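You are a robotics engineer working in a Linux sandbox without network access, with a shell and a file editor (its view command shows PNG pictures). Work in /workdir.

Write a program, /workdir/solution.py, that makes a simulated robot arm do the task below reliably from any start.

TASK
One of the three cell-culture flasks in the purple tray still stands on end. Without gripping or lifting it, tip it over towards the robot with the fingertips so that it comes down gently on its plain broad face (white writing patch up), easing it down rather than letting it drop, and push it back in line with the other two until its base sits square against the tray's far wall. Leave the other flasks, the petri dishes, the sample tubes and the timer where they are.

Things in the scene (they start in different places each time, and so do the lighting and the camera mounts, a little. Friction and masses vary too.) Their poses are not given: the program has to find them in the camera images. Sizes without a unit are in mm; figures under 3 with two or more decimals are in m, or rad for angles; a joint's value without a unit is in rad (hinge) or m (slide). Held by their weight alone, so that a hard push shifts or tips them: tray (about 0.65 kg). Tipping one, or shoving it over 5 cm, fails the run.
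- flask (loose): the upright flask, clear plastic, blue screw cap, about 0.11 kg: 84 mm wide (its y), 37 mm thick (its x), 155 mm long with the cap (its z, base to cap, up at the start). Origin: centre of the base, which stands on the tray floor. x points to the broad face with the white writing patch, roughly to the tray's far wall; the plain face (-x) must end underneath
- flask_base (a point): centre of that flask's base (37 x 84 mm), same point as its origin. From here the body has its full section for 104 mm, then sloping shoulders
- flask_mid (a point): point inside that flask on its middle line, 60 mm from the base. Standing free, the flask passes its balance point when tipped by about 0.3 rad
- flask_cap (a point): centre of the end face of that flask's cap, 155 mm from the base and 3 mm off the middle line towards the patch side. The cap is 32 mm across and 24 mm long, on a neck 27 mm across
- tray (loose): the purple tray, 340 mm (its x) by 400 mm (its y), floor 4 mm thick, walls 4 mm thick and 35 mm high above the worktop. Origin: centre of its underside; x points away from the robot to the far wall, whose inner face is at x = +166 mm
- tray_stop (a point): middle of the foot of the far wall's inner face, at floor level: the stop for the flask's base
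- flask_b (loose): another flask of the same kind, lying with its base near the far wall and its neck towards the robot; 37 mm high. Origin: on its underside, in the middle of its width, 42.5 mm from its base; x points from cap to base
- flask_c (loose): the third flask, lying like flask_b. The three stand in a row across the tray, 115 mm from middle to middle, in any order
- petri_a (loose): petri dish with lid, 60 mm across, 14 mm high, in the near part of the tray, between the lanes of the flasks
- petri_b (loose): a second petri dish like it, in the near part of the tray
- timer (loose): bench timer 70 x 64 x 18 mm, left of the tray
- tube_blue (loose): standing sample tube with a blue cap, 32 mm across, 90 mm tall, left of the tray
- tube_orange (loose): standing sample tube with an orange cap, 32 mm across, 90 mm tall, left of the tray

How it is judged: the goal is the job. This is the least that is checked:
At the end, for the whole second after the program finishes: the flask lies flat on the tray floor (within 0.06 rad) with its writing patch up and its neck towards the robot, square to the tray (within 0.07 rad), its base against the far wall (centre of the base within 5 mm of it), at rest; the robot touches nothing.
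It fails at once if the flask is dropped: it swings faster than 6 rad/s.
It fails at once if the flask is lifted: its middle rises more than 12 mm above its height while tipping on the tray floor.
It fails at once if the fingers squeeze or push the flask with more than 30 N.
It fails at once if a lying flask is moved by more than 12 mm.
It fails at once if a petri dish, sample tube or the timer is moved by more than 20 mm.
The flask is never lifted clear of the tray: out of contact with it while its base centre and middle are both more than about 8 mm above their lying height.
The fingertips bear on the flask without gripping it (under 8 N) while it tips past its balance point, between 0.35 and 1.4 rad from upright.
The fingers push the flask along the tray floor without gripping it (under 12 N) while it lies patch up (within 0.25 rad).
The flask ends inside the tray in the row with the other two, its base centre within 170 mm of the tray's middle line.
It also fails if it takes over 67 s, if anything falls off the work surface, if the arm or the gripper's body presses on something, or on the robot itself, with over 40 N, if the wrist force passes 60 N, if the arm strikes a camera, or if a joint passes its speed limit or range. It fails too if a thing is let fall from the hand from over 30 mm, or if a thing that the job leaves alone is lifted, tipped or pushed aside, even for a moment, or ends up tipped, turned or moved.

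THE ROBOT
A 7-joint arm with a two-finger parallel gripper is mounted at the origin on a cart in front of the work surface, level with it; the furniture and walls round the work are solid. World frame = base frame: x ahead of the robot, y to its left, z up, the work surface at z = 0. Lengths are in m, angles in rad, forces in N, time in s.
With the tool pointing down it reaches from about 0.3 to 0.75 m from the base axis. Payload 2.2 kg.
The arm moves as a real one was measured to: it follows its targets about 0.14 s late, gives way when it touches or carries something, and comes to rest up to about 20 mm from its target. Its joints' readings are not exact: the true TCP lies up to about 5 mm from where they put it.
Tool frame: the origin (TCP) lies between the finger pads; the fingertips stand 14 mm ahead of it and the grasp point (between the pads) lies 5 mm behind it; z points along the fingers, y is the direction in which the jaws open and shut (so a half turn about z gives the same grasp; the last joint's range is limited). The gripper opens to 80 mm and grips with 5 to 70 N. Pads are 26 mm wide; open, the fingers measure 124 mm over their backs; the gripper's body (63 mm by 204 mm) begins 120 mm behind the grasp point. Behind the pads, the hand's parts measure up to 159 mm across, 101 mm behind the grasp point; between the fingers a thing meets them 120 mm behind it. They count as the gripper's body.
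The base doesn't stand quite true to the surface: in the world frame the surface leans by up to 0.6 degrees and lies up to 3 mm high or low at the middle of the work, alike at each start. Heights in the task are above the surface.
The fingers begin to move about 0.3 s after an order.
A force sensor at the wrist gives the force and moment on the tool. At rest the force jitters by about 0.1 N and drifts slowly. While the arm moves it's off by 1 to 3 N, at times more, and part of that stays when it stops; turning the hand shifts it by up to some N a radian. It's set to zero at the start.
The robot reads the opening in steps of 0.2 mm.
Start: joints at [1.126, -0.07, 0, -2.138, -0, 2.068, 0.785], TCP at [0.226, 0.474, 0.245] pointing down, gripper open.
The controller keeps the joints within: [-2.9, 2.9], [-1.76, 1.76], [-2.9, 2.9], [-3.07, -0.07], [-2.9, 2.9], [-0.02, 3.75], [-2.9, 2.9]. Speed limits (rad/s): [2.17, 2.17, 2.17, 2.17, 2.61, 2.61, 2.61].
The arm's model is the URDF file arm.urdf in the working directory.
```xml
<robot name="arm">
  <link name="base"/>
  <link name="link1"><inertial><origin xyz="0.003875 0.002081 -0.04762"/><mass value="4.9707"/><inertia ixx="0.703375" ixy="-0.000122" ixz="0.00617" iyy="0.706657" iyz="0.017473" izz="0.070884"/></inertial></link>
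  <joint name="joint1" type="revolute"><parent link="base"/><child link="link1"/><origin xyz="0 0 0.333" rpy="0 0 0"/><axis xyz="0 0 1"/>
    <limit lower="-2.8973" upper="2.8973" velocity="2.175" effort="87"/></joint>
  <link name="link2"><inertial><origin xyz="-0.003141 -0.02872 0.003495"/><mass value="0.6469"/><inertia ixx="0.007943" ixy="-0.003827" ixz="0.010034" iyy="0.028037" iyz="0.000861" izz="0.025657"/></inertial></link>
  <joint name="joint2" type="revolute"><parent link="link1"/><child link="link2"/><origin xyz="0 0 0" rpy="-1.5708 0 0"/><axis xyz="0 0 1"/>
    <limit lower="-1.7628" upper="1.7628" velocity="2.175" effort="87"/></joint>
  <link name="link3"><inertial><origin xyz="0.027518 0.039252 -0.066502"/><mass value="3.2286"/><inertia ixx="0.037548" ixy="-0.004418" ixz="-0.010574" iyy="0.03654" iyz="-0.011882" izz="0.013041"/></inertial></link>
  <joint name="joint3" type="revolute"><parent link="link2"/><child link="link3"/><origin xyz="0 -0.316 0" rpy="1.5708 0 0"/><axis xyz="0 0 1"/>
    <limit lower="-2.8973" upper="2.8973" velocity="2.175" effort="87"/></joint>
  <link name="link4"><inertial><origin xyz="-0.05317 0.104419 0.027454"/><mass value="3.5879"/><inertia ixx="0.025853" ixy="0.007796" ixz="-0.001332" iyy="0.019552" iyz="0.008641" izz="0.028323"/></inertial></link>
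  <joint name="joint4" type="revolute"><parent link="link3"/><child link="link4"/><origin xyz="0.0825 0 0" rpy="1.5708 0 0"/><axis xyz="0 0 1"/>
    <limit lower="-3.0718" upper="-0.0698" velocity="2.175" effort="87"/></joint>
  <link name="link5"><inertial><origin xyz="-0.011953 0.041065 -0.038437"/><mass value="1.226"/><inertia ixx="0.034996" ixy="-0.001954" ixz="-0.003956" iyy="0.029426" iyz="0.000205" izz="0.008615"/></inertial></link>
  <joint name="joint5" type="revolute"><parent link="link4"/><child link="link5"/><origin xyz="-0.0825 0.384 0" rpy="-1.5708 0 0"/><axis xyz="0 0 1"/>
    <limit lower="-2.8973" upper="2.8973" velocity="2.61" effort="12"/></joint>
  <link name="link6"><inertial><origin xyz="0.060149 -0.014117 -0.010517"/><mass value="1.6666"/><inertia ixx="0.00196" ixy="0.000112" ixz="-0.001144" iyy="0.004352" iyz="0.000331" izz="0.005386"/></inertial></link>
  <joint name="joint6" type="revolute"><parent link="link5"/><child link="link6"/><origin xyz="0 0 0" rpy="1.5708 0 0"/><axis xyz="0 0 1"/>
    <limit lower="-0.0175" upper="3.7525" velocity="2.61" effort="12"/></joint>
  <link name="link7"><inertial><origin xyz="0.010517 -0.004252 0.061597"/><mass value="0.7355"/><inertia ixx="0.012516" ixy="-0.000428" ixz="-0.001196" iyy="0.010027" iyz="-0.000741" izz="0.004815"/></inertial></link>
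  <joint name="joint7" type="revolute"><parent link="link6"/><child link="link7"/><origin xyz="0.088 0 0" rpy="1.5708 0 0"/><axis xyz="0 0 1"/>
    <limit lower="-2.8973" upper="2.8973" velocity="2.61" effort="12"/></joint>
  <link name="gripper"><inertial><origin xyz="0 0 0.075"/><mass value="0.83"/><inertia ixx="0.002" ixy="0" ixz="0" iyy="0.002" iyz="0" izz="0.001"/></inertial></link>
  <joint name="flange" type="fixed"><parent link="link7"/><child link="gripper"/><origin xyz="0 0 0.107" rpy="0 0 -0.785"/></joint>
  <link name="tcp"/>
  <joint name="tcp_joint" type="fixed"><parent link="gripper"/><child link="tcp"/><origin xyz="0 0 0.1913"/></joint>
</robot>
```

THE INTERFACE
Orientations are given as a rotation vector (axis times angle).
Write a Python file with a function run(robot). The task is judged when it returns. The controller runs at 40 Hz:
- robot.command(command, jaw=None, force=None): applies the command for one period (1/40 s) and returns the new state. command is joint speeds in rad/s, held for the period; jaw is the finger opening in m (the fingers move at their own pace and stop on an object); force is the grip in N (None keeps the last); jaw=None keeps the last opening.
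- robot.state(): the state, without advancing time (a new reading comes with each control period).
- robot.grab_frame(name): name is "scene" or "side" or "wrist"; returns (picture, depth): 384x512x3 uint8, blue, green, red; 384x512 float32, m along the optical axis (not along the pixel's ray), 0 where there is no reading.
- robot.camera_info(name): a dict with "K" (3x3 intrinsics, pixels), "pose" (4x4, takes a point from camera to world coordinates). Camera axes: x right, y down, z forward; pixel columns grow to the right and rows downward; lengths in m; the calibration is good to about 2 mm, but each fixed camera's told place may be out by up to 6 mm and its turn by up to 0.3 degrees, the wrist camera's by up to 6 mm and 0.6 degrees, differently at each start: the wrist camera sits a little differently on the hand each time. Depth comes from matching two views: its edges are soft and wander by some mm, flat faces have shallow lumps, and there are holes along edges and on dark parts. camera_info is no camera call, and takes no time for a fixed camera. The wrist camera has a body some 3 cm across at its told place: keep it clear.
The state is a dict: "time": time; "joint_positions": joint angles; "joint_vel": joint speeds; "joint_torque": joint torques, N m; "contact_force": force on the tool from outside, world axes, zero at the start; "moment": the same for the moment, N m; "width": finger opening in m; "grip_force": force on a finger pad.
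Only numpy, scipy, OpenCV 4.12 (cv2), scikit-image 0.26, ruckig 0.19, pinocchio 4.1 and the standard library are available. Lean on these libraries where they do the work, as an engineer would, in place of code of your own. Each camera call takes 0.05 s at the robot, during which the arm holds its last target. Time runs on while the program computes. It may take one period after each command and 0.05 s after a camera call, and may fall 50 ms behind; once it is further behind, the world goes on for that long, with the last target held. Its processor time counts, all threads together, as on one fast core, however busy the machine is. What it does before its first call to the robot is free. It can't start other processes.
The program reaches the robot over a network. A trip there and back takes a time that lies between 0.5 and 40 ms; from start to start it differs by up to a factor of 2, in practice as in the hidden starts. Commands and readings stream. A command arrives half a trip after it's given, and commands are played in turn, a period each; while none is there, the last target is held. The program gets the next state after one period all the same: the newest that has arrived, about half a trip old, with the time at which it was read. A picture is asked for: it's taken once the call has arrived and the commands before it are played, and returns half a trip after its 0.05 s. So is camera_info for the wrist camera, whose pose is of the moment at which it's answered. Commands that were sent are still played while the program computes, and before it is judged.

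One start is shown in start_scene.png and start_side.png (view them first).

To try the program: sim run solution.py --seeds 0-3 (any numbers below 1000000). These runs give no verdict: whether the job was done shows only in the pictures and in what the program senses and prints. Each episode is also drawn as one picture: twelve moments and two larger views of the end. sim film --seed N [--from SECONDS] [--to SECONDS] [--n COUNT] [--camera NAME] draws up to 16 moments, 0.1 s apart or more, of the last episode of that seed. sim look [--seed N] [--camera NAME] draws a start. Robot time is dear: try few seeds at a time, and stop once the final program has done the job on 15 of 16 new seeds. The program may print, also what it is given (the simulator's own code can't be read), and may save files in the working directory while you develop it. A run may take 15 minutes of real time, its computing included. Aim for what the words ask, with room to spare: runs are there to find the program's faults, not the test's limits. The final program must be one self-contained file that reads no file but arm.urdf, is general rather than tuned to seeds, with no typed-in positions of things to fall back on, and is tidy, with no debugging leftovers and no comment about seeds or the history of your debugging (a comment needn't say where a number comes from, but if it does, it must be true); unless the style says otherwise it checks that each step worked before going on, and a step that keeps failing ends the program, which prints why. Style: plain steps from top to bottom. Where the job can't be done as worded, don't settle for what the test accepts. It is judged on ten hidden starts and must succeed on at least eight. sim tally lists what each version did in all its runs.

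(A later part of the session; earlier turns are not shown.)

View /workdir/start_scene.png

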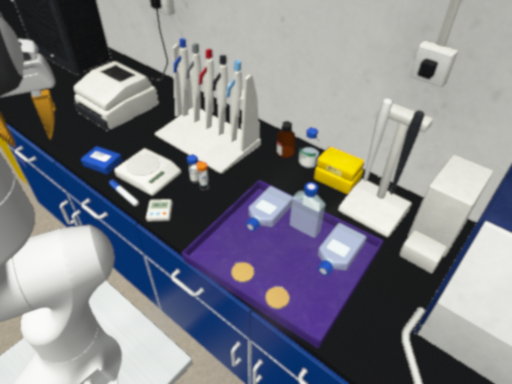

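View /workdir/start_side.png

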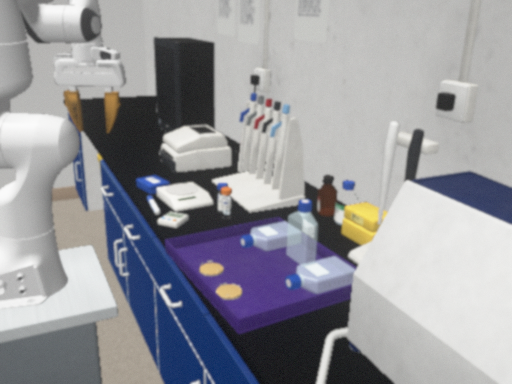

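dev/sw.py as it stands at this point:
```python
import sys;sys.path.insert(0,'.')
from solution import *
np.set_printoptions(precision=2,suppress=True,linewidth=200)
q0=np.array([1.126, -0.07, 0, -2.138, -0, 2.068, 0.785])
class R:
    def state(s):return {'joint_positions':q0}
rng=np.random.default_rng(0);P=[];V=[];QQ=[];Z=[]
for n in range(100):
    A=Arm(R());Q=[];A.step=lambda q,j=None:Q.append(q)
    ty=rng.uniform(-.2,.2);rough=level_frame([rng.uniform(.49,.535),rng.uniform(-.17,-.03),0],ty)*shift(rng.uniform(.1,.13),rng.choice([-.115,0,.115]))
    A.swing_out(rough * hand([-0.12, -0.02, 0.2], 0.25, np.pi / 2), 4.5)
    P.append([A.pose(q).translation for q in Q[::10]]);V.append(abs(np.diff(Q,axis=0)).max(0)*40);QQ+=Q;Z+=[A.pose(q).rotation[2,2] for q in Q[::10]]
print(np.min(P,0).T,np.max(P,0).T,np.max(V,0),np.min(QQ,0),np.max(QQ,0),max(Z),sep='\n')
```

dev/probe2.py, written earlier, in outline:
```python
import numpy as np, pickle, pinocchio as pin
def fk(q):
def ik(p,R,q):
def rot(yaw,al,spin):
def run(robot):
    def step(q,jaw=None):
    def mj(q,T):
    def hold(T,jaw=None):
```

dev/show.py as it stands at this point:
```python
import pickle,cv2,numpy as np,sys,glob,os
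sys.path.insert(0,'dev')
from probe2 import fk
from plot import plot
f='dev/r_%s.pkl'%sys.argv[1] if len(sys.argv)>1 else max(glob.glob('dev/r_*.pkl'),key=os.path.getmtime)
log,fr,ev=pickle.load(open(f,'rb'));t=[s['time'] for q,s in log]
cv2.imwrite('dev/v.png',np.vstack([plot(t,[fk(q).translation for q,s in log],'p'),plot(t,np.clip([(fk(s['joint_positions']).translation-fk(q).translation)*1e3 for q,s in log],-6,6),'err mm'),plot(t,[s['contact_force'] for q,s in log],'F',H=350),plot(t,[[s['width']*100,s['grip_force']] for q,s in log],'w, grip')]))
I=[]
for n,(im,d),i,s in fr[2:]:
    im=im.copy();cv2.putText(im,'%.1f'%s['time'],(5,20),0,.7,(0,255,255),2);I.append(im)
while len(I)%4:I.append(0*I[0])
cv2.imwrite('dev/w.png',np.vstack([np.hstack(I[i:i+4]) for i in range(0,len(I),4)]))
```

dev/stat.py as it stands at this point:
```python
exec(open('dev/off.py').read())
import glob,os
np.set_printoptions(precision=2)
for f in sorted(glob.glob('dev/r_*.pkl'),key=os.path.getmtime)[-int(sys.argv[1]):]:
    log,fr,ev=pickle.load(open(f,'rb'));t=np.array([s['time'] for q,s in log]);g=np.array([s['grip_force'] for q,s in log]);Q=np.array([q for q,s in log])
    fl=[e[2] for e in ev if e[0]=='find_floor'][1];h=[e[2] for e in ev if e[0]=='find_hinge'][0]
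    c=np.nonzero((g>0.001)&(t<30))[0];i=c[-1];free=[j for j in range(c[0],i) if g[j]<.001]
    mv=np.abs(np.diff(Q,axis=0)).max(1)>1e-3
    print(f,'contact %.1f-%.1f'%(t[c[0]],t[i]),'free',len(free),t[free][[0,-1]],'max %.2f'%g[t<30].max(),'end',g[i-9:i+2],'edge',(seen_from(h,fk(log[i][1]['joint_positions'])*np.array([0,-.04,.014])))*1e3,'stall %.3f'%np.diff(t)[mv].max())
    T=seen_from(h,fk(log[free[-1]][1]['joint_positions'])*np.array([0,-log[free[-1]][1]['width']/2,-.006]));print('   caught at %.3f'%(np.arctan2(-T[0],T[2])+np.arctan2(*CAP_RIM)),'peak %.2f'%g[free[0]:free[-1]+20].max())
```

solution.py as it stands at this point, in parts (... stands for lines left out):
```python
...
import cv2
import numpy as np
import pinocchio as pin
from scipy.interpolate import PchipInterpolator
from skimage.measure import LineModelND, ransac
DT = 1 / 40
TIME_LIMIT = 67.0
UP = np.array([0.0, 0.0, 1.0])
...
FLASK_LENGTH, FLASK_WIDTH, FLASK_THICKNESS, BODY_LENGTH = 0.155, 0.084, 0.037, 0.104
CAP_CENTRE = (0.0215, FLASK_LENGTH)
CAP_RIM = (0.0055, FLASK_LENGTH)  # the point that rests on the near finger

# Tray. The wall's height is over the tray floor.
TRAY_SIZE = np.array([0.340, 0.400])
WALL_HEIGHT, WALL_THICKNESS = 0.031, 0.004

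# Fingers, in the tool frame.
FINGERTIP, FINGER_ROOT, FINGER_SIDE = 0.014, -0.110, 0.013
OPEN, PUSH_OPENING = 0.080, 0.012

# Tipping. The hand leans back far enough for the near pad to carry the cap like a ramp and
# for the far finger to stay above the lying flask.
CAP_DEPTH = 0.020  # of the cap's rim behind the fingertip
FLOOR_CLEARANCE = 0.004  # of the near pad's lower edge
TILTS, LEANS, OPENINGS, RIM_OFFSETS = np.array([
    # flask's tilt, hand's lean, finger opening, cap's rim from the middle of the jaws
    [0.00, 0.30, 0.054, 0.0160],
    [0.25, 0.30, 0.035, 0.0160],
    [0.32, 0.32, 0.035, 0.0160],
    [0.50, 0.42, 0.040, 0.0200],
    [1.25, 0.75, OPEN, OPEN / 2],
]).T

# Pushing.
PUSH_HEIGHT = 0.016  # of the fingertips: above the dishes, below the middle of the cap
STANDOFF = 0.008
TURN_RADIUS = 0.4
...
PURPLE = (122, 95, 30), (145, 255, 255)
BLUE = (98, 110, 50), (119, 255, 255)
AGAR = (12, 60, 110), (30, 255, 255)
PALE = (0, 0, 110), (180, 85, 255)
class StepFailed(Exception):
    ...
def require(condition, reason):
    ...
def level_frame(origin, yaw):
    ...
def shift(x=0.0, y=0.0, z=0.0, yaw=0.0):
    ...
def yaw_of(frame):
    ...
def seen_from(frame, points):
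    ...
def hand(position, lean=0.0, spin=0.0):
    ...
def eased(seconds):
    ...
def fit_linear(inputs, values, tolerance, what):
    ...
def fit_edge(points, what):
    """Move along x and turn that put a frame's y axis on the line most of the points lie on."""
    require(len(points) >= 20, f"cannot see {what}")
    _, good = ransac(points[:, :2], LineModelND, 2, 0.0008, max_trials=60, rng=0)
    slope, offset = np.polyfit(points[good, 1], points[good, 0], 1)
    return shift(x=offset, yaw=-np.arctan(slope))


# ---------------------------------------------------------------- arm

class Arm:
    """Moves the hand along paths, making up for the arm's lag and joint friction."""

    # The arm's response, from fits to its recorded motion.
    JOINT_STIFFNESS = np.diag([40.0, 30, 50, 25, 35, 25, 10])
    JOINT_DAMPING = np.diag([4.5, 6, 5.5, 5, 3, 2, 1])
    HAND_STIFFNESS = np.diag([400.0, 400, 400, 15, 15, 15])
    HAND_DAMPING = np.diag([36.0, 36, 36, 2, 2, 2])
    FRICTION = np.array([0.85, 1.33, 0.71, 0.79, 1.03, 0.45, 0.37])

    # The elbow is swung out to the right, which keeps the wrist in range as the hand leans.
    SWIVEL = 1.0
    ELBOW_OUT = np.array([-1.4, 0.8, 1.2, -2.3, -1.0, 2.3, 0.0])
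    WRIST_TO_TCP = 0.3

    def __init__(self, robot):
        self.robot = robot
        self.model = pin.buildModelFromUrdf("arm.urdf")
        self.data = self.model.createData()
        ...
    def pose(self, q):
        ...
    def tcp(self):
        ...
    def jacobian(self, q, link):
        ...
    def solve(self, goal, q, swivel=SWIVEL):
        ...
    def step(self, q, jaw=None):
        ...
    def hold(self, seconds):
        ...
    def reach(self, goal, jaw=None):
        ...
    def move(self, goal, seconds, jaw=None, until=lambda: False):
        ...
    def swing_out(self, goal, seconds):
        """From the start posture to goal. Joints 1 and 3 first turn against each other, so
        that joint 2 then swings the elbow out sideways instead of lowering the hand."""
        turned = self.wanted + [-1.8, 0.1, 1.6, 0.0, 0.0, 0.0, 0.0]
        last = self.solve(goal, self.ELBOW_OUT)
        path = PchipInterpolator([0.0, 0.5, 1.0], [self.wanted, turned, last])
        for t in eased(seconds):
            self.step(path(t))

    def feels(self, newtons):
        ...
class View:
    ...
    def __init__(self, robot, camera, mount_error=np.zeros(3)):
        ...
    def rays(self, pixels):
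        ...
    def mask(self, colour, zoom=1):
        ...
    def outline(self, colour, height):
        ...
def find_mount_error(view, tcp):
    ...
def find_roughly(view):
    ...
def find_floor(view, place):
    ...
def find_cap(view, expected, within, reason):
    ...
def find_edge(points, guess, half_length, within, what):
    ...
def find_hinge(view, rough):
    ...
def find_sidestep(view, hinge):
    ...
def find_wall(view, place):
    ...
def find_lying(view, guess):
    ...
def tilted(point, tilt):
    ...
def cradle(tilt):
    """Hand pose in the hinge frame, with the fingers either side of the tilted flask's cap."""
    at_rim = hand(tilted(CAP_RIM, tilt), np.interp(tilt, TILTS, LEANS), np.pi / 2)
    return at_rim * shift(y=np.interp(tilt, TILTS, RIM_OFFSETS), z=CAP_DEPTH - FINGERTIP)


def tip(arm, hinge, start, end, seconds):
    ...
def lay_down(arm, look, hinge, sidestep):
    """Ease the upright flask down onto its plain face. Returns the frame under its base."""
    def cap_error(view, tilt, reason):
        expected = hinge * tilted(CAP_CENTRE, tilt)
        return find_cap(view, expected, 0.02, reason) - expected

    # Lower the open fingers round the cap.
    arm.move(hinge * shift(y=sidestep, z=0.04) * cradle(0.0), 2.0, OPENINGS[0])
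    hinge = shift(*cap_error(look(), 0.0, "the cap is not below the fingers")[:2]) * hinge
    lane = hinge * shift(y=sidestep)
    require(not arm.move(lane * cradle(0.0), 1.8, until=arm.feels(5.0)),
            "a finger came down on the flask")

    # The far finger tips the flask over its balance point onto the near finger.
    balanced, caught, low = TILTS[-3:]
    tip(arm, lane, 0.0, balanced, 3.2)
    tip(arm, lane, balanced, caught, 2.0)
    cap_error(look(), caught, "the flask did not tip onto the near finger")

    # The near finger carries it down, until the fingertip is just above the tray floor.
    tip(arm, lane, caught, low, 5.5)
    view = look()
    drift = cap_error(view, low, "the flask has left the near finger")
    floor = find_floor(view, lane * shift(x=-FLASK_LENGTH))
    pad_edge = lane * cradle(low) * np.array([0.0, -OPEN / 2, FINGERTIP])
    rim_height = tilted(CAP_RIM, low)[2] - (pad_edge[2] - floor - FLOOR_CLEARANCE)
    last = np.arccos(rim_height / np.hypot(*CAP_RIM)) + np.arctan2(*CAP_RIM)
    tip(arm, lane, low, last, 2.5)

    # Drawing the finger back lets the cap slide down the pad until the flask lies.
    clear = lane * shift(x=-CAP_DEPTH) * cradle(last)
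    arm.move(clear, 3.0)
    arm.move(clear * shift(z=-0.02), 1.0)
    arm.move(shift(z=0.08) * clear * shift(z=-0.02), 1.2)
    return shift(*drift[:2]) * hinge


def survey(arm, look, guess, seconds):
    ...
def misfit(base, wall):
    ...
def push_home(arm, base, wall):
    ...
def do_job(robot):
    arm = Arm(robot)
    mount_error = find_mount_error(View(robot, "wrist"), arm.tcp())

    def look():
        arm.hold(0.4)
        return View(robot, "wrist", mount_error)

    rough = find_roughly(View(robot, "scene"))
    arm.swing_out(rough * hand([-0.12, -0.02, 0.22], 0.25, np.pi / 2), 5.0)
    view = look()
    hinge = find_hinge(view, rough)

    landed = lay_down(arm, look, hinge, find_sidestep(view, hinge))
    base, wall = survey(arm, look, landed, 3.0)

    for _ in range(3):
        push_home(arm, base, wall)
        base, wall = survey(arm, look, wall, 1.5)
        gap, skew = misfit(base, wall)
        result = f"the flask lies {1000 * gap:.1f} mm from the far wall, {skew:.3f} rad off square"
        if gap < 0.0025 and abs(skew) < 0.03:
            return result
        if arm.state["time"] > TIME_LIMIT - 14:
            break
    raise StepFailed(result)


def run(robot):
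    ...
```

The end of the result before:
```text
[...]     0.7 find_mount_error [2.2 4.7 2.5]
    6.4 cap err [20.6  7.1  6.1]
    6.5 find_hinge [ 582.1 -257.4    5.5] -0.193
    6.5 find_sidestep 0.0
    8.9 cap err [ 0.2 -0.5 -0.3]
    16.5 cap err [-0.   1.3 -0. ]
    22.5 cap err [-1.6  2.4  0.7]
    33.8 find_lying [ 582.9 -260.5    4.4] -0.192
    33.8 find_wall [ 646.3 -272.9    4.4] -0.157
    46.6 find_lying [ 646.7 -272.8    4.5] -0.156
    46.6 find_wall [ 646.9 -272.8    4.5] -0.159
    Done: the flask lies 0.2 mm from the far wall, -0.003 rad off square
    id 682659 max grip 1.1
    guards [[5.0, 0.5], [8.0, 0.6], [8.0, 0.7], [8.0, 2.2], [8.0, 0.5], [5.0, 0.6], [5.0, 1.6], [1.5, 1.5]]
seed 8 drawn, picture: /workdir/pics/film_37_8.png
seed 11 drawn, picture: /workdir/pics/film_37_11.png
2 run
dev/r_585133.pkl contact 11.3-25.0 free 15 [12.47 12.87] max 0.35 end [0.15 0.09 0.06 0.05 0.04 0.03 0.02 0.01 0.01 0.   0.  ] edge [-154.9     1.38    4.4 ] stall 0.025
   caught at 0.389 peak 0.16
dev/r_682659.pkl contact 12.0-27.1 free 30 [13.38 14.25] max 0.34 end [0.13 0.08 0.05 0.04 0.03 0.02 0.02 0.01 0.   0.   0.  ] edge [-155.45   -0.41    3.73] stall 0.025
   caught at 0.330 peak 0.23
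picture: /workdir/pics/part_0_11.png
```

```bash
cd /workdir; sim film --seed 8 --from 24 --to 30 --n 6 --camera side
```

View /workdir/pics/film_37_8.png

```text
picture: /workdir/pics/part_1_8.png
```

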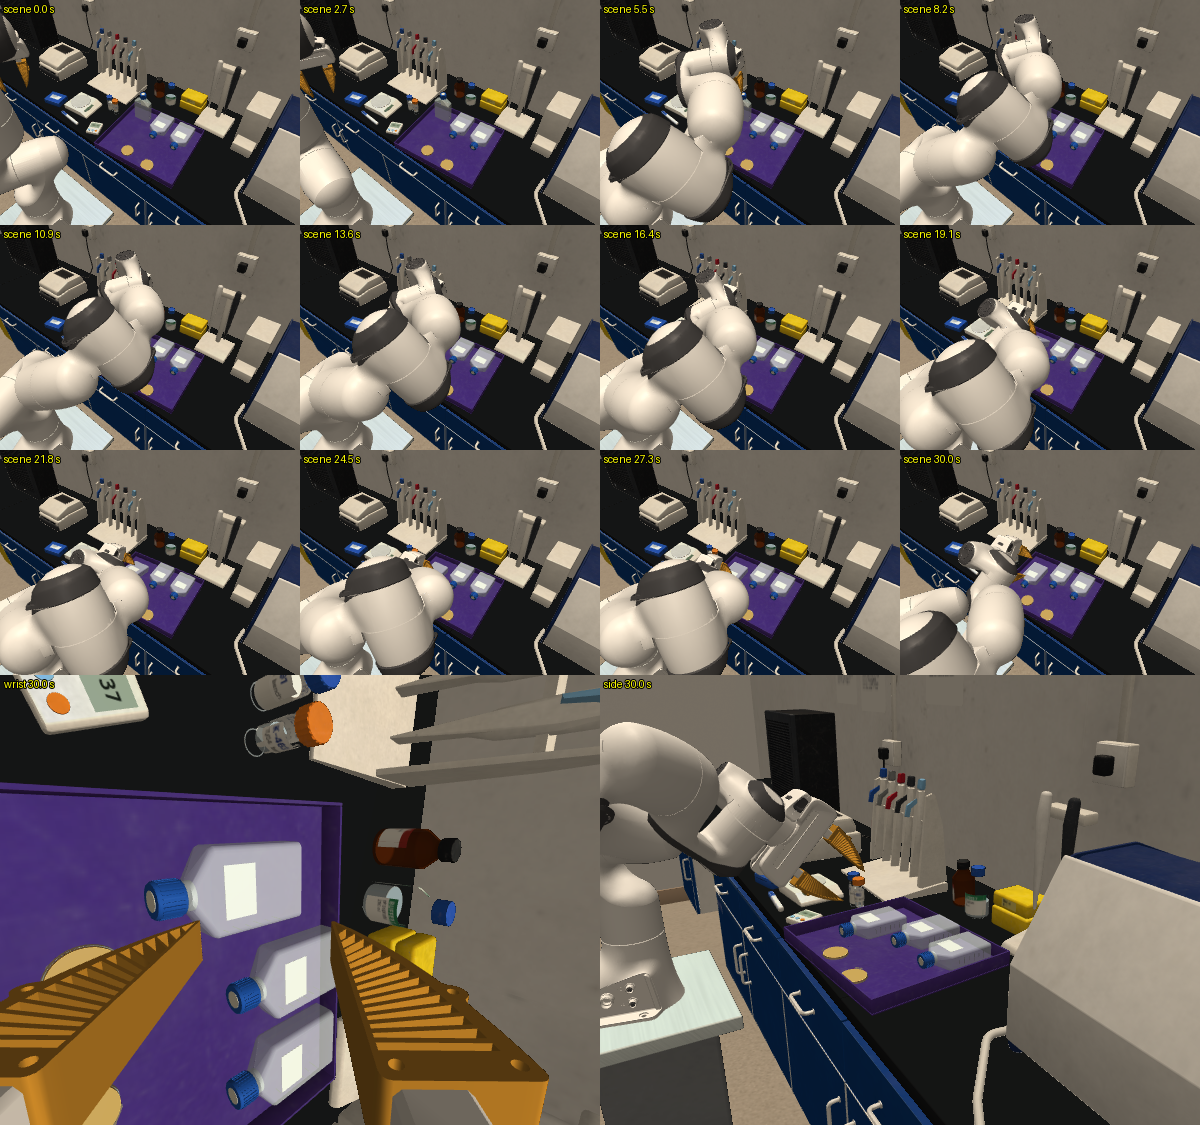

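View /workdir/pics/part_1_8.png

```bash
cd /workdir; cat > dev/col.py <<'E'
import sys;sys.path.insert(0,'.')
from solution import *
import solution
from scipy.spatial.distance import cdist
np.set_printoptions(precision=2,suppress=True,linewidth=200)
q0=np.array([1.126, -0.07, 0, -2.138, -0, 2.068, 0.785])
class R:
    def state(s):return {'joint_positions':q0}
A=Arm(R())
CAPS=[(0,(-.06,0,.06),(0,0,.06),.09),(1,(0,0,-.33),(0,0,-.05),.06),(2,(0,0,-.07),(0,0,.07),.06),(3,(0,0,-.22),(0,0,-.07),.06),(4,(0,0,-.06),(0,0,.06),.06),(5,(0,0,-.31),(0,0,-.21),.06),(5,(0,.08,-.2),(0,.09,-.03),.03),(6,(0,0,-.08),(0,0,.01),.05),(7,(0,0,-.06),(0,0,.08),.045)]
def clear_(q):
    A.pose(q);P=[np.linspace(A.data.oMi[l]*np.array(a,float),A.data.oMi[l]*np.array(b,float),10) for l,a,b,r in CAPS]
    return min((round(cdist(P[i],P[j]).min()-CAPS[i][3]-CAPS[j][3],3),i,j) for i in range(4) for j in range(5,9) if (i,j)!=(3,5))
if __name__=='__main__':
  for lane in (level_frame([.5873,.0667,.005],.1),level_frame([.6063,-.0477,.005],.17)):
    q=A.solve(lane*cradle(0),A.ELBOW_OUT)
    for t in np.linspace(0,1.47,15):q=A.solve(lane*cradle(t),q)
    c=lane*shift(x=-CAP_DEPTH)*cradle(1.47)
    for g in [lane*cradle(1.47),c]+[shift(z=z)*c*shift(z=-.02) for z in (0,.02,.04,.06,.08)]:
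        q=A.solve(g,q);print(q,clear_(q),A.data.oMi[4].translation,A.data.oMi[6].translation)
E
OPENBLAS_NUM_THREADS=1 python3 dev/col.py
```

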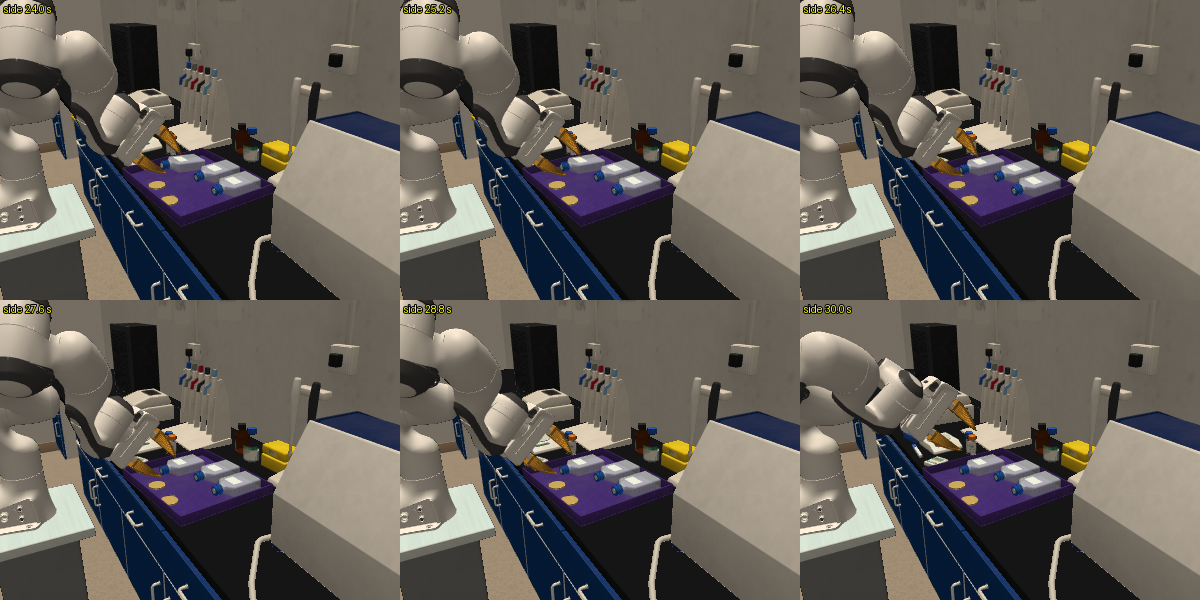

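```text
[-1.67  0.93  1.36 -2.79 -2.55  2.46  0.91] (np.float64(0.056), 2, 8) [ 0.05 -0.27  0.51] [ 0.28 -0.05  0.27]
[-1.74  0.92  1.38 -2.85 -2.57  2.46  0.92] (np.float64(0.038), 2, 8) [ 0.04 -0.27  0.51] [ 0.26 -0.05  0.28]
[-1.84  0.92  1.45 -2.9  -2.53  2.47  0.87] (np.float64(0.027), 2, 8) [ 0.01 -0.27  0.52] [ 0.25 -0.06  0.29]
[-1.92  0.96  1.53 -2.93 -2.44  2.47  0.78] (np.float64(0.031), 2, 8) [-0.01 -0.27  0.51] [ 0.24 -0.06  0.3 ]
[-1.99  0.99  1.61 -2.95 -2.34  2.46  0.69] (np.float64(0.02), 2, 6) [-0.03 -0.27  0.51] [ 0.23 -0.06  0.32]
[-2.04  1.04  1.68 -2.97 -2.23  2.45  0.6 ] (np.float64(0.003), 2, 6) [-0.05 -0.28  0.5 ] [ 0.23 -0.06  0.33]
[-2.09  1.09  1.75 -2.98 -2.13  2.42  0.51] (np.float64(-0.011), 2, 6) [-0.07 -0.28  0.49] [ 0.22 -0.06  0.35]
[-1.88  0.95  1.22 -2.6  -2.53  2.82  0.53] (np.float64(0.097), 2, 8) [-0.01 -0.28  0.49] [ 0.29 -0.19  0.25]
[-1.95  0.95  1.23 -2.65 -2.55  2.83  0.52] (np.float64(0.08), 2, 8) [-0.03 -0.28  0.5 ] [ 0.27 -0.19  0.25]
[-2.05  0.94  1.28 -2.7  -2.49  2.85  0.44] (np.float64(0.068), 2, 8) [-0.05 -0.27  0.5 ] [ 0.25 -0.19  0.26]
[-2.12  0.94  1.35 -2.73 -2.37  2.85  0.33] (np.float64(0.068), 2, 8) [-0.07 -0.27  0.51] [ 0.24 -0.19  0.28]
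[-2.18  0.94  1.42 -2.76 -2.24  2.84  0.22] (np.float64(0.068), 2, 6) [-0.08 -0.26  0.51] [ 0.23 -0.19  0.29]
[-2.25  0.96  1.49 -2.79 -2.1   2.83  0.11] (np.float64(0.047), 2, 6) [-0.1  -0.26  0.51] [ 0.23 -0.18  0.3 ]
[-2.31  0.98  1.57 -2.82 -1.97  2.81 -0.  ] (np.float64(0.029), 2, 6) [-0.12 -0.25  0.51] [ 0.22 -0.18  0.32]
```

```bash
cd /workdir; python3 - <<'E'
s=open('solution.py').read()
def rep(a,b):
    global s
    assert s.count(a)==1,a
    s=s.replace(a,b)
rep('[1.25, 0.75,','[1.25, 0.67,')
rep('''    pad_edge = lane * cradle(low) * np.array([0.0, -OPEN / 2, FINGERTIP])
    rim_height = tilted(CAP_RIM, low)[2] - (pad_edge[2] - floor - FLOOR_CLEARANCE)
''','''    to_go = (lane * cradle(low) * NEAR_TIP)[2] - floor - FLOOR_CLEARANCE
    rim_height = tilted(CAP_RIM, low)[2] - to_go
''')
rep('''    clear = lane * shift(x=-CAP_DEPTH) * cradle(last)
    arm.move(clear, 3.0)
    arm.move(clear * shift(z=-0.02), 1.0)
    arm.move(shift(z=0.08) * clear * shift(z=-0.02), 1.2)
''','''    clear = shift(x=-0.018) * cradle(last)
    arm.move(lane * clear, 3.0)

    # The hand straightens as it rises, which keeps the forearm away from the shoulder.
    raised = hand(clear * NEAR_TIP + [-0.015, 0.0, 0.08], 0.2, np.pi / 2) * shift(*-NEAR_TIP)
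    arm.move(lane * raised, 2.5)
''')
rep('''0.080, 0.012
''','''0.080, 0.012
NEAR_TIP = np.array([0.0, -OPEN / 2, FINGERTIP])  # the edge of the pad that carries the cap
''')
rep("# of the near pad's lower edge","# of the near fingertip")
open('solution.py','w').write(s)
E
cat > dev/sweep.py <<'E'
import sys,itertools;sys.path.insert(0,'dev')
from col import *
solution.find_cap=lambda v,e,*a:e;solution.find_floor=lambda *a:.005;solution.find_lying=lambda v,g:g
for sw in map(float,sys.argv[1:]):
  Arm.solve.__defaults__=(sw,);res=[]
  for tx,ty,yaw,lane,fy in itertools.product((.495,.535),(-.16,-.03),(-.2,0,.2),(-.119,0,.119),(-.06,.06)):
    arm=Arm(R());Q=[]
    def step(q,j=None):arm.wanted=q;arm.state={'joint_positions':q};Q.append(q)
    arm.step=step
    tray=level_frame([tx,ty,0],yaw);gx=.09 if tx<.5 else .105;h=tray*shift(gx,lane,.005,fy);wall=tray*shift(.166,lane,.005);solution.find_wall=lambda *a:wall
    try:
        arm.swing_out(tray*shift(gx+.01,lane)*hand([-0.12, -0.02, 0.22], 0.25, np.pi / 2),5.)
        b,w=survey(arm,lambda:0,lay_down(arm,lambda:0,h,0.),3.);push_home(arm,b,w);survey(arm,lambda:0,w,1.5)
    except StepFailed as e:print('FAIL',e,tx,ty,yaw,lane,fy,len(Q)/40,Q[-1])
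    Q=np.array(Q);c=min((clear_(Q[i]),i/40) for i in range(0,len(Q),8));V=abs(np.diff(Q,axis=0)).max(1)*40
    res.append((c,np.minimum(Q-A.model.lowerPositionLimit,A.model.upperPositionLimit-Q).min(),V.max(),V.argmax()/40,(tx,ty,yaw,lane,fy)))
  print(sw,*sorted(res)[:4],min(res,key=lambda r:r[1]),*sorted(res,key=lambda r:-r[2])[:2],sep='\n')
E
for s in 0.9 1.0 1.15 1.3; do OPENBLAS_NUM_THREADS=1 python3 dev/sweep.py $s | sed 's/np.float64//g' > dev/sw_$s.txt & done; wait; cat dev/sw_*.txt
```

```text
0.9
((((0.018), 2, 6), 26.2), (0.24506665845801345), (1.2377197016013652), (2.2), (0.495, -0.16, 0.2, 0.119, -0.06))
((((0.02), 2, 6), 26.2), (0.20582074953647078), (1.1853521590380693), (1.975), (0.495, -0.03, 0.2, 0.119, -0.06))
((((0.021), 2, 6), 26.2), (0.2462270515040852), (1.1853521590380693), (1.975), (0.495, -0.03, 0.2, 0.119, 0.06))
((((0.025), 2, 6), 26.2), (0.27456853609344023), (1.2377197016013652), (2.2), (0.495, -0.16, 0.2, 0.119, 0.06))
((((0.02), 2, 6), 26.2), (0.20582074953647078), (1.1853521590380693), (1.975), (0.495, -0.03, 0.2, 0.119, -0.06))
((((0.113), 3, 6), 25.6), (0.6138809499082756), (1.327480186600366), (3.3), (0.495, -0.16, 0.2, -0.119, -0.06))
((((0.129), 3, 6), 24.4), (0.6254071813187649), (1.327480186600366), (3.3), (0.495, -0.16, 0.2, -0.119, 0.06))
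1.0
((((0.017), 2, 6), 26.2), (0.23533755975581983), (1.2250651177149785), (2.15), (0.495, -0.16, 0.2, 0.119, -0.06))
((((0.019), 2, 6), 26.2), (0.1911112359899927), (1.1809323935401028), (1.95), (0.495, -0.03, 0.2, 0.119, -0.06))
((((0.02), 2, 6), 26.2), (0.23107147911788628), (1.1809323935401028), (1.95), (0.495, -0.03, 0.2, 0.119, 0.06))
((((0.025), 2, 6), 26.2), (0.27015106743900974), (1.2250651177149785), (2.15), (0.495, -0.16, 0.2, 0.119, 0.06))
((((0.019), 2, 6), 26.2), (0.1911112359899927), (1.1809323935401028), (1.95), (0.495, -0.03, 0.2, 0.119, -0.06))
((((0.113), 3, 6), 25.6), (0.6244835117289154), (1.290259836807961), (3.3), (0.495, -0.16, 0.2, -0.119, -0.06))
((((0.125), 3, 6), 24.2), (0.6524852097466685), (1.290259836807961), (3.3), (0.495, -0.16, 0.2, -0.119, 0.06))
1.15
((((0.016), 2, 6), 26.2), (0.2176803317842082), (1.2104234880356435), (2.1), (0.495, -0.16, 0.2, 0.119, -0.06))
((((0.017), 2, 6), 26.2), (0.1706245679777325), (1.177223055775194), (1.9), (0.495, -0.03, 0.2, 0.119, -0.06))
((((0.019), 2, 6), 26.2), (0.20829975979646687), (1.177223055775194), (1.9), (0.495, -0.03, 0.2, 0.119, 0.06))
((((0.024), 2, 6), 26.2), (0.2590065511603261), (1.2104234880356435), (2.1), (0.495, -0.16, 0.2, 0.119, 0.06))
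((((0.017), 2, 6), 26.2), (0.1706245679777325), (1.177223055775194), (1.9), (0.495, -0.03, 0.2, 0.119, -0.06))
((((0.08), 2, 6), 26.2), (0.43917284034008475), (1.2626475709819518), (2.275), (0.495, -0.16, -0.2, -0.119, -0.06))
((((0.088), 2, 6), 26.0), (0.48016225368761134), (1.2626475709819518), (2.275), (0.495, -0.16, -0.2, -0.119, 0.06))
1.3
((((0.015), 2, 6), 26.2), (0.19886344153905977), (1.1994022839976592), (2.05), (0.495, -0.16, 0.2, 0.119, -0.06))
((((0.017), 2, 6), 26.0), (0.15174111663322343), (1.175757649055549), (1.875), (0.495, -0.03, 0.2, 0.119, -0.06))
((((0.018), 2, 6), 26.2), (0.18705528821477113), (1.175757649055549), (1.875), (0.495, -0.03, 0.2, 0.119, 0.06))
((((0.024), 2, 6), 26.2), (0.24483498172676033), (1.1994022839976592), (2.05), (0.495, -0.16, 0.2, 0.119, 0.06))
((((0.017), 2, 6), 26.0), (0.15174111663322343), (1.175757649055549), (1.875), (0.495, -0.03, 0.2, 0.119, -0.06))
((((0.079), 2, 6), 26.0), (0.42037195522092397), (1.2489967582553074), (2.225), (0.495, -0.16, -0.2, -0.119, -0.06))
((((0.087), 2, 6), 26.0), (0.46557990514608005), (1.2489967582553074), (2.225), (0.495, -0.16, -0.2, -0.119, 0.06))
```

```bash
cd /workdir; sed -e 's/arm=Arm(R());Q=\[\]/arm=Arm(R());Q=[];arm.ELBOW_OUT=np.array([1.0,.8,-1.2,-2.3,1.,2.3,-1.5]);l=arm.model.lowerPositionLimit.copy();l[6]=-9;arm.model.lowerPositionLimit=l;A.model.lowerPositionLimit=l/' -e 's/;res=\[\]/;res=[];QQ=[]/' -e 's/    Q=np.array(Q);/    QQ+=Q;Q=np.array(Q);/' dev/sweep.py > dev/sweepL.py; echo "  print(np.min(QQ,0),np.max(QQ,0))" >> dev/sweepL.py; rm dev/sw_*; for s in -0.8 -1.0 -1.2; do OPENBLAS_NUM_THREADS=1 python3 dev/sweepL.py $s | sed 's/np.float64//g' > dev/sw_$s.txt & done; wait; cat dev/sw_*.txt;  sim film --seed 8 --from 29.3 --to 30 --n 8 --camera scene
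```

```text
-0.8
((((0.039), 2, 8), 24.6), (0.2536389468257467), (2.640968631512215), (3.375), (0.495, -0.03, 0.2, 0.119, -0.06))
((((0.044), 2, 8), 25.0), (0.21328359281921339), (2.640968631512215), (3.375), (0.495, -0.03, 0.2, 0.119, 0.06))
((((0.053), 2, 8), 24.4), (0.26768253972021183), (2.6091101823610363), (3.375), (0.495, -0.03, -0.2, -0.119, -0.06))
((((0.054), 2, 8), 24.4), (0.17400437562281867), (2.6396090575125064), (3.375), (0.495, -0.16, 0.2, 0.119, -0.06))
((((0.054), 2, 8), 24.4), (0.17400437562281867), (2.6396090575125064), (3.375), (0.495, -0.16, 0.2, 0.119, -0.06))
((((0.039), 2, 8), 24.6), (0.2536389468257467), (2.640968631512215), (3.375), (0.495, -0.03, 0.2, 0.119, -0.06))
((((0.044), 2, 8), 25.0), (0.21328359281921339), (2.640968631512215), (3.375), (0.495, -0.03, 0.2, 0.119, 0.06))
[-0.67 -0.07 -2.08 -2.9   0.    1.88 -3.02] [ 2.17  0.89  1.6  -1.51  2.53  3.06  0.79]
-1.0
((((0.04), 2, 8), 24.6), (0.22131067331715437), (2.600888636819183), (3.375), (0.495, -0.03, 0.2, 0.119, -0.06))
((((0.046), 2, 8), 24.6), (0.18404451775671626), (2.600888636819183), (3.375), (0.495, -0.03, 0.2, 0.119, 0.06))
((((0.054), 2, 8), 24.6), (0.23630715887723097), (2.5762813157399753), (3.375), (0.495, -0.03, -0.2, -0.119, -0.06))
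((((0.055), 2, 8), 24.6), (0.14836233872643723), (2.6029254390000576), (3.375), (0.495, -0.16, 0.2, 0.119, -0.06))
((((0.055), 2, 8), 24.6), (0.14836233872643723), (2.6029254390000576), (3.375), (0.495, -0.16, 0.2, 0.119, -0.06))
((((0.055), 2, 8), 24.6), (0.14836233872643723), (2.6029254390000576), (3.375), (0.495, -0.16, 0.2, 0.119, -0.06))
((((0.071), 2, 7), 24.6), (0.16962270571080174), (2.6029254390000576), (3.375), (0.495, -0.16, 0.2, 0.119, 0.06))
[-0.67 -0.07 -2.03 -2.92  0.    1.77 -2.97] [ 2.16  1.06  1.6  -1.5   2.45  2.91  0.79]
-1.2
((((0.042), 2, 8), 24.6), (0.19082170733613069), (2.58578908449382), (3.375), (0.495, -0.03, 0.2, 0.119, -0.06))
((((0.048), 2, 8), 24.6), (0.15803348373994286), (2.58578908449382), (3.375), (0.495, -0.03, 0.2, 0.119, 0.06))
((((0.056), 2, 8), 24.6), (0.20858593222429356), (2.5672193077511487), (3.375), (0.495, -0.03, -0.2, -0.119, -0.06))
((((0.056), 2, 8), 25.0), (0.24024388693921894), (2.562533737199677), (3.375), (0.495, -0.03, -0.2, 0, 0.06))
((((0.057), 2, 8), 24.4), (0.12511154292506887), (2.5904457555264515), (3.375), (0.495, -0.16, 0.2, 0.119, -0.06))
((((0.057), 2, 8), 24.4), (0.12511154292506887), (2.5904457555264515), (3.375), (0.495, -0.16, 0.2, 0.119, -0.06))
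((((0.065), 2, 7), 24.6), (0.14854809499735566), (2.5904457555264515), (3.375), (0.495, -0.16, 0.2, 0.119, 0.06))
[-0.67 -0.07 -2.01 -2.95  0.    1.61 -2.91] [ 2.19  1.25  1.6  -1.48  2.42  2.74  0.79]
picture: /workdir/pics/part_2_8.png
```

```bash
cd /workdir; python3 - <<'E'
s=open('solution.py').read()
def rep(a,b):
    global s
    assert s.count(a)==1,a
    s=s.replace(a,b)
rep('''    # The elbow is swung out to the right, which keeps the wrist in range as the hand leans.
    SWIVEL = 1.0
    ELBOW_OUT = np.array([-1.4, 0.8, 1.2, -2.3, -1.0, 2.3, 0.0])
''','''    # The elbow is swung out to the left: as the hand leans, the wrist then stays in range and
    # the forearm clear of the shoulder.
    SWIVEL = -0.8
    ELBOW_OUT = np.array([1.4, 0.7, -1.5, -2.3, 0.9, 2.3, 2.0])
''')
rep('np.array([0.0, -OPEN / 2, FINGERTIP])','np.array([0.0, OPEN / 2, FINGERTIP])')
rep('CAP_DEPTH = 0.020','FORE_AND_AFT = -np.pi / 2  # spin of the hand that puts one finger behind the other\nCAP_DEPTH = 0.020')
rep('LEANS), np.pi / 2)','LEANS), FORE_AND_AFT)');rep('shift(y=np.interp','shift(y=-np.interp')
rep('0.2, np.pi / 2)','0.2, FORE_AND_AFT)')
rep('[-0.12, -0.02, 0.22], 0.25, np.pi / 2), 5.0)','[-0.10, 0.02, 0.22], 0.25, FORE_AND_AFT), 4.5)')
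rep('[-1.8, 0.1, 1.6, 0.0, 0.0, 0.0, 0.0]','[0.9, 0.1, -1.2, 0.0, 0.0, 0.0, 0.6]')
open('solution.py','w').write(s)
E
sed -i 's/\[-0.12, -0.02, 0.22\?\], 0.25, np.pi \/ 2), \?[0-9.]*)/[-.1,.02,.22],.25,FORE_AND_AFT),4.5)/' dev/sweep.py dev/sw.py
export OPENBLAS_NUM_THREADS=1; python3 dev/sw.py; python3 dev/sweep.py -0.8 | sed 's/np.float64//g'
```

```text
[[ 0.23  0.23  0.22  0.22  0.21  0.21  0.22  0.25  0.29  0.36  0.41  0.43  0.44  0.45  0.46  0.47  0.48  0.48]
 [ 0.47  0.47  0.47  0.47  0.47  0.47  0.46  0.45  0.41  0.37  0.29  0.2   0.09 -0.02 -0.12 -0.2  -0.24 -0.26]
 [ 0.25  0.25  0.24  0.24  0.24  0.24  0.23  0.22  0.21  0.2   0.19  0.17  0.17  0.18  0.19  0.21  0.22  0.22]]
[[0.23 0.23 0.23 0.23 0.23 0.23 0.24 0.27 0.31 0.36 0.42 0.48 0.53 0.57 0.59 0.59 0.58 0.58]
 [0.47 0.47 0.48 0.48 0.48 0.48 0.47 0.46 0.43 0.37 0.32 0.27 0.22 0.18 0.14 0.12 0.11 0.11]
 [0.25 0.25 0.24 0.24 0.24 0.24 0.23 0.22 0.21 0.2  0.2  0.2  0.21 0.22 0.22 0.22 0.22 0.22]]
[0.96 0.62 0.89 0.28 0.85 0.09 0.54]
[ 0.82 -0.07 -2.   -2.49  0.    1.96  0.79]
[ 2.07  0.84 -0.   -1.97  1.05  2.18  2.08]
-0.9692735268520041
-0.8
((((0.039), 2, 8), 24.0), (0.2536389468257476), (1.1249483517391567), (25.55), (0.495, -0.03, 0.2, 0.119, -0.06))
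((((0.045), 2, 8), 24.0), (0.21328359281921383), (1.0019622832985409), (25.6), (0.495, -0.03, 0.2, 0.119, 0.06))
((((0.053), 2, 8), 24.0), (0.26768253972021183), (1.0408579854086586), (25.575), (0.495, -0.03, -0.2, -0.119, -0.06))
((((0.054), 2, 8), 24.0), (0.17400437562281867), (0.8940655076889481), (25.65), (0.495, -0.16, 0.2, 0.119, -0.06))
((((0.054), 2, 8), 24.0), (0.17400437562281867), (0.8940655076889481), (25.65), (0.495, -0.16, 0.2, 0.119, -0.06))
((((0.077), 2, 8), 24.2), (0.34866434406419033), (1.2418167980370143), (25.425), (0.495, -0.03, 0, 0.119, -0.06))
((((0.104), 2, 8), 24.2), (0.41073824392073766), (1.2358233556258647), (25.4), (0.495, -0.03, -0.2, 0.119, 0.06))
```

```bash
cd /workdir; export OPENBLAS_NUM_THREADS=1; sed -i 's/\[0.9, 0.1, -1.2, 0.0/[1.0, 0.1, -1.45, 0.0/' solution.py
sed -i 's/^    P.append/    G.append(min(np.linalg.norm(A.pose(q)*np.array([0,-.04,.014])-rough.translation-[0,0,.16]) for q in Q));P.append/; s/P=\[\];/P=[];G=[];/' dev/sw.py; echo 'print(min(G))' >> dev/sw.py; python3 dev/sw.py
sed -i "s/\[0,-.04,.014\]/[0,.04,.014]/; s/\[0,-log/[0,log/" dev/stat.py
cat >> dev/stat.py <<'E'
    from probe2 import M,D
    r=np.array([s['joint_torque']-pin.computeGeneralizedGravity(M,D,s['joint_positions']) for q,s in log]);print('   torque',abs(r[t>6]).max(0),'track %.1f'%max(np.linalg.norm(fk(q).translation-fk(s['joint_positions']).translation)*1e3 for q,s in log))
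E
cat solution.py dev/rec_tail.py > dev/rec.py; sim run dev/rec.py --seeds 8,2,3 | grep -v -e rough; python3 dev/stat.py 3; python3 dev/show.py 707638
```

View /workdir/dev/w.png

```text
[[ 0.23  0.23  0.23  0.23  0.23  0.25  0.28  0.31  0.36  0.41  0.44  0.46  0.46  0.47  0.47  0.48  0.48  0.48]
 [ 0.47  0.47  0.47  0.47  0.46  0.45  0.43  0.39  0.35  0.31  0.24  0.16  0.07 -0.03 -0.12 -0.2  -0.24 -0.26]
 [ 0.25  0.25  0.24  0.24  0.24  0.23  0.22  0.21  0.21  0.21  0.2   0.2   0.2   0.2   0.21  0.22  0.22  0.22]]
[[0.23 0.23 0.23 0.24 0.25 0.27 0.3  0.34 0.38 0.41 0.45 0.49 0.53 0.57 0.59 0.59 0.58 0.58]
 [0.47 0.47 0.47 0.47 0.47 0.46 0.44 0.42 0.37 0.32 0.28 0.25 0.21 0.18 0.15 0.12 0.11 0.11]
 [0.25 0.25 0.24 0.24 0.24 0.24 0.23 0.22 0.21 0.21 0.21 0.21 0.22 0.22 0.22 0.22 0.22 0.22]]
[1.04 0.62 1.15 0.28 0.85 0.09 0.54]
[ 0.82 -0.07 -2.   -2.49  0.    1.96  0.79]
[ 2.13  0.84 -0.   -1.97  1.05  2.18  2.08]
-0.9692733211433507
0.0828735480972905
seed 8: ran (48.92 s, 1.83 s of it while the program computed)
  peaks (forces smoothed over 0.04 s; joint_speed as a share of its limit): {'wrist_N': 2.76, 'joint_speed': 0.49}
  printed:
    1.1 find_mount_error [-1.4  2.4 -1.4]
    6.3 cap err [ 2.2 11.3  4.7]
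    6.3 find_floor 4.3
    6.5 find_hinge [585.8  62.5   4.3] 0.103
    6.5 find_sidestep 0.0
    8.9 cap err [ 0.2 -0.2  1.1]
    16.4 cap err [-1.7  0.4  0.4]
    22.4 cap err [-2.1  0.6 -0.8]
    22.4 find_floor 5.0
    34.0 find_floor 4.8
    34.0 find_lying [587.7  62.1   4.8] 0.101
    34.0 find_wall [659.7  69.4   4.8] 0.110
    47.4 find_floor 4.9
    47.5 find_lying [660.2  69.    4.9] 0.107
    47.5 find_wall [660.5  69.    4.9] 0.109
    Done: the flask lies 0.4 mm from the far wall, 0.002 rad off square
    id 707638 max grip 1.4
    guards [[5.0, 0.4], [8.0, 0.4], [8.0, 0.5], [8.0, 1.6], [8.0, 0.3], [5.0, 0.5], [5.0, 2.4], [1.5, 1.5]]
seed 2: ran (49.31 s, 2.34 s of it while the program computed)
  peaks (forces smoothed over 0.04 s; joint_speed as a share of its limit): {'wrist_N': 2.64, 'joint_speed': 0.5}
  printed:
    1.2 find_mount_error [1.6 4.6 1.3]
    6.5 cap err [10.3 -2.8  5. ]
    6.5 find_floor 5.3
    6.7 find_hinge [614.  -56.4   5.3] -0.186
    6.7 find_sidestep 0.0
    9.3 cap err [ 0.4 -0.2  0.6]
    16.8 cap err [-1.3  0.5 -0.4]
    22.8 cap err [-1.7  0.6 -1. ]
    22.8 find_floor 5.4
    34.4 find_floor 5.5
    34.4 find_lying [616.5 -56.8   5.5] -0.187
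    34.4 find_wall [685.5 -70.1   5.5] -0.140
    47.8 find_floor 5.8
    47.8 find_lying [686.1 -69.9   5.8] -0.144
    47.8 find_wall [686.4 -70.    5.8] -0.142
    Done: the flask lies 0.3 mm from the far wall, 0.002 rad off square
    id 602948 max grip 1.3
    guards [[5.0, 0.4], [8.0, 0.5], [8.0, 0.5], [8.0, 1.1], [8.0, 0.4], [5.0, 0.5], [5.0, 2.3], [1.5, 1.7]]
seed 3: ran (48.25 s, 1.29 s of it while the program computed)
  peaks (forces smoothed over 0.04 s; joint_speed as a share of its limit): {'wrist_N': 3.9, 'joint_speed': 0.51}
  printed:
    0.3 find_mount_error [ 1.1  0.9 -2.5]
    5.8 cap err [8.4 0.8 5.8]
    5.8 find_floor 5.3
    5.8 find_hinge [ 600.  -277.1    5.3] 0.004
    5.8 find_sidestep -0.2
    8.3 cap err [-0.2 -0.7  0.8]
    16.0 cap err [-1.2  0.6  0.3]
    22.0 cap err [-1.8  0.7 -0.5]
    22.0 find_floor 5.0
    33.6 find_floor 5.1
    33.6 find_lying [ 600.9 -276.5    5.1] 0.010
    33.6 find_wall [ 669.2 -275.9    5.1] 0.038
    46.9 find_floor 5.4
    46.9 find_lying [ 669.6 -275.4    5.4] 0.040
    46.9 find_wall [ 669.8 -275.4    5.4] 0.038
    Done: the flask lies 0.2 mm from the far wall, -0.001 rad off square
    id 507210 max grip 1.8
    guards [[5.0, 0.4], [8.0, 0.4], [8.0, 0.4], [8.0, 1.1], [8.0, 0.5], [5.0, 0.5], [5.0, 2.0], [1.5, 1.7]]
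seed 2 drawn, picture: /workdir/pics/film_40_2.png
seed 3 drawn, picture: /workdir/pics/film_40_3.png
seed 8 drawn, picture: /workdir/pics/film_40_8.png
3 run
dev/r_602948.pkl contact 12.3-27.3 free 24 [13.53 14.28] max 0.35 end [0.19 0.13 0.08 0.05 0.03 0.02 0.02 0.01 0.01 0.   0.  ] edge [-154.45   -0.12    4.62] stall 0.025
   caught at 0.328 peak 0.10
   torque [1.73 2.32 2.15 2.15 1.31 0.7  0.46] track 3.2
dev/r_707638.pkl contact 11.9-26.9 free 22 [13.19 13.87] max 0.34 end [0.13 0.08 0.05 0.04 0.03 0.02 0.01 0.01 0.   0.   0.  ] edge [-154.82   -0.26    5.17] stall 0.025
   caught at 0.329 peak 0.14
   torque [1.66 2.11 2.08 2.23 1.29 0.7  0.46] track 3.3
dev/r_507210.pkl contact 11.2-26.6 free 28 [12.52 13.39] max 0.35 end [0.09 0.06 0.05 0.04 0.03 0.02 0.02 0.01 0.   0.   0.  ] edge [-155.38   -1.06    4.38] stall 0.025
   caught at 0.331 peak 0.10
   torque [1.71 2.76 2.25 2.55 1.56 0.75 0.49] track 3.8
```

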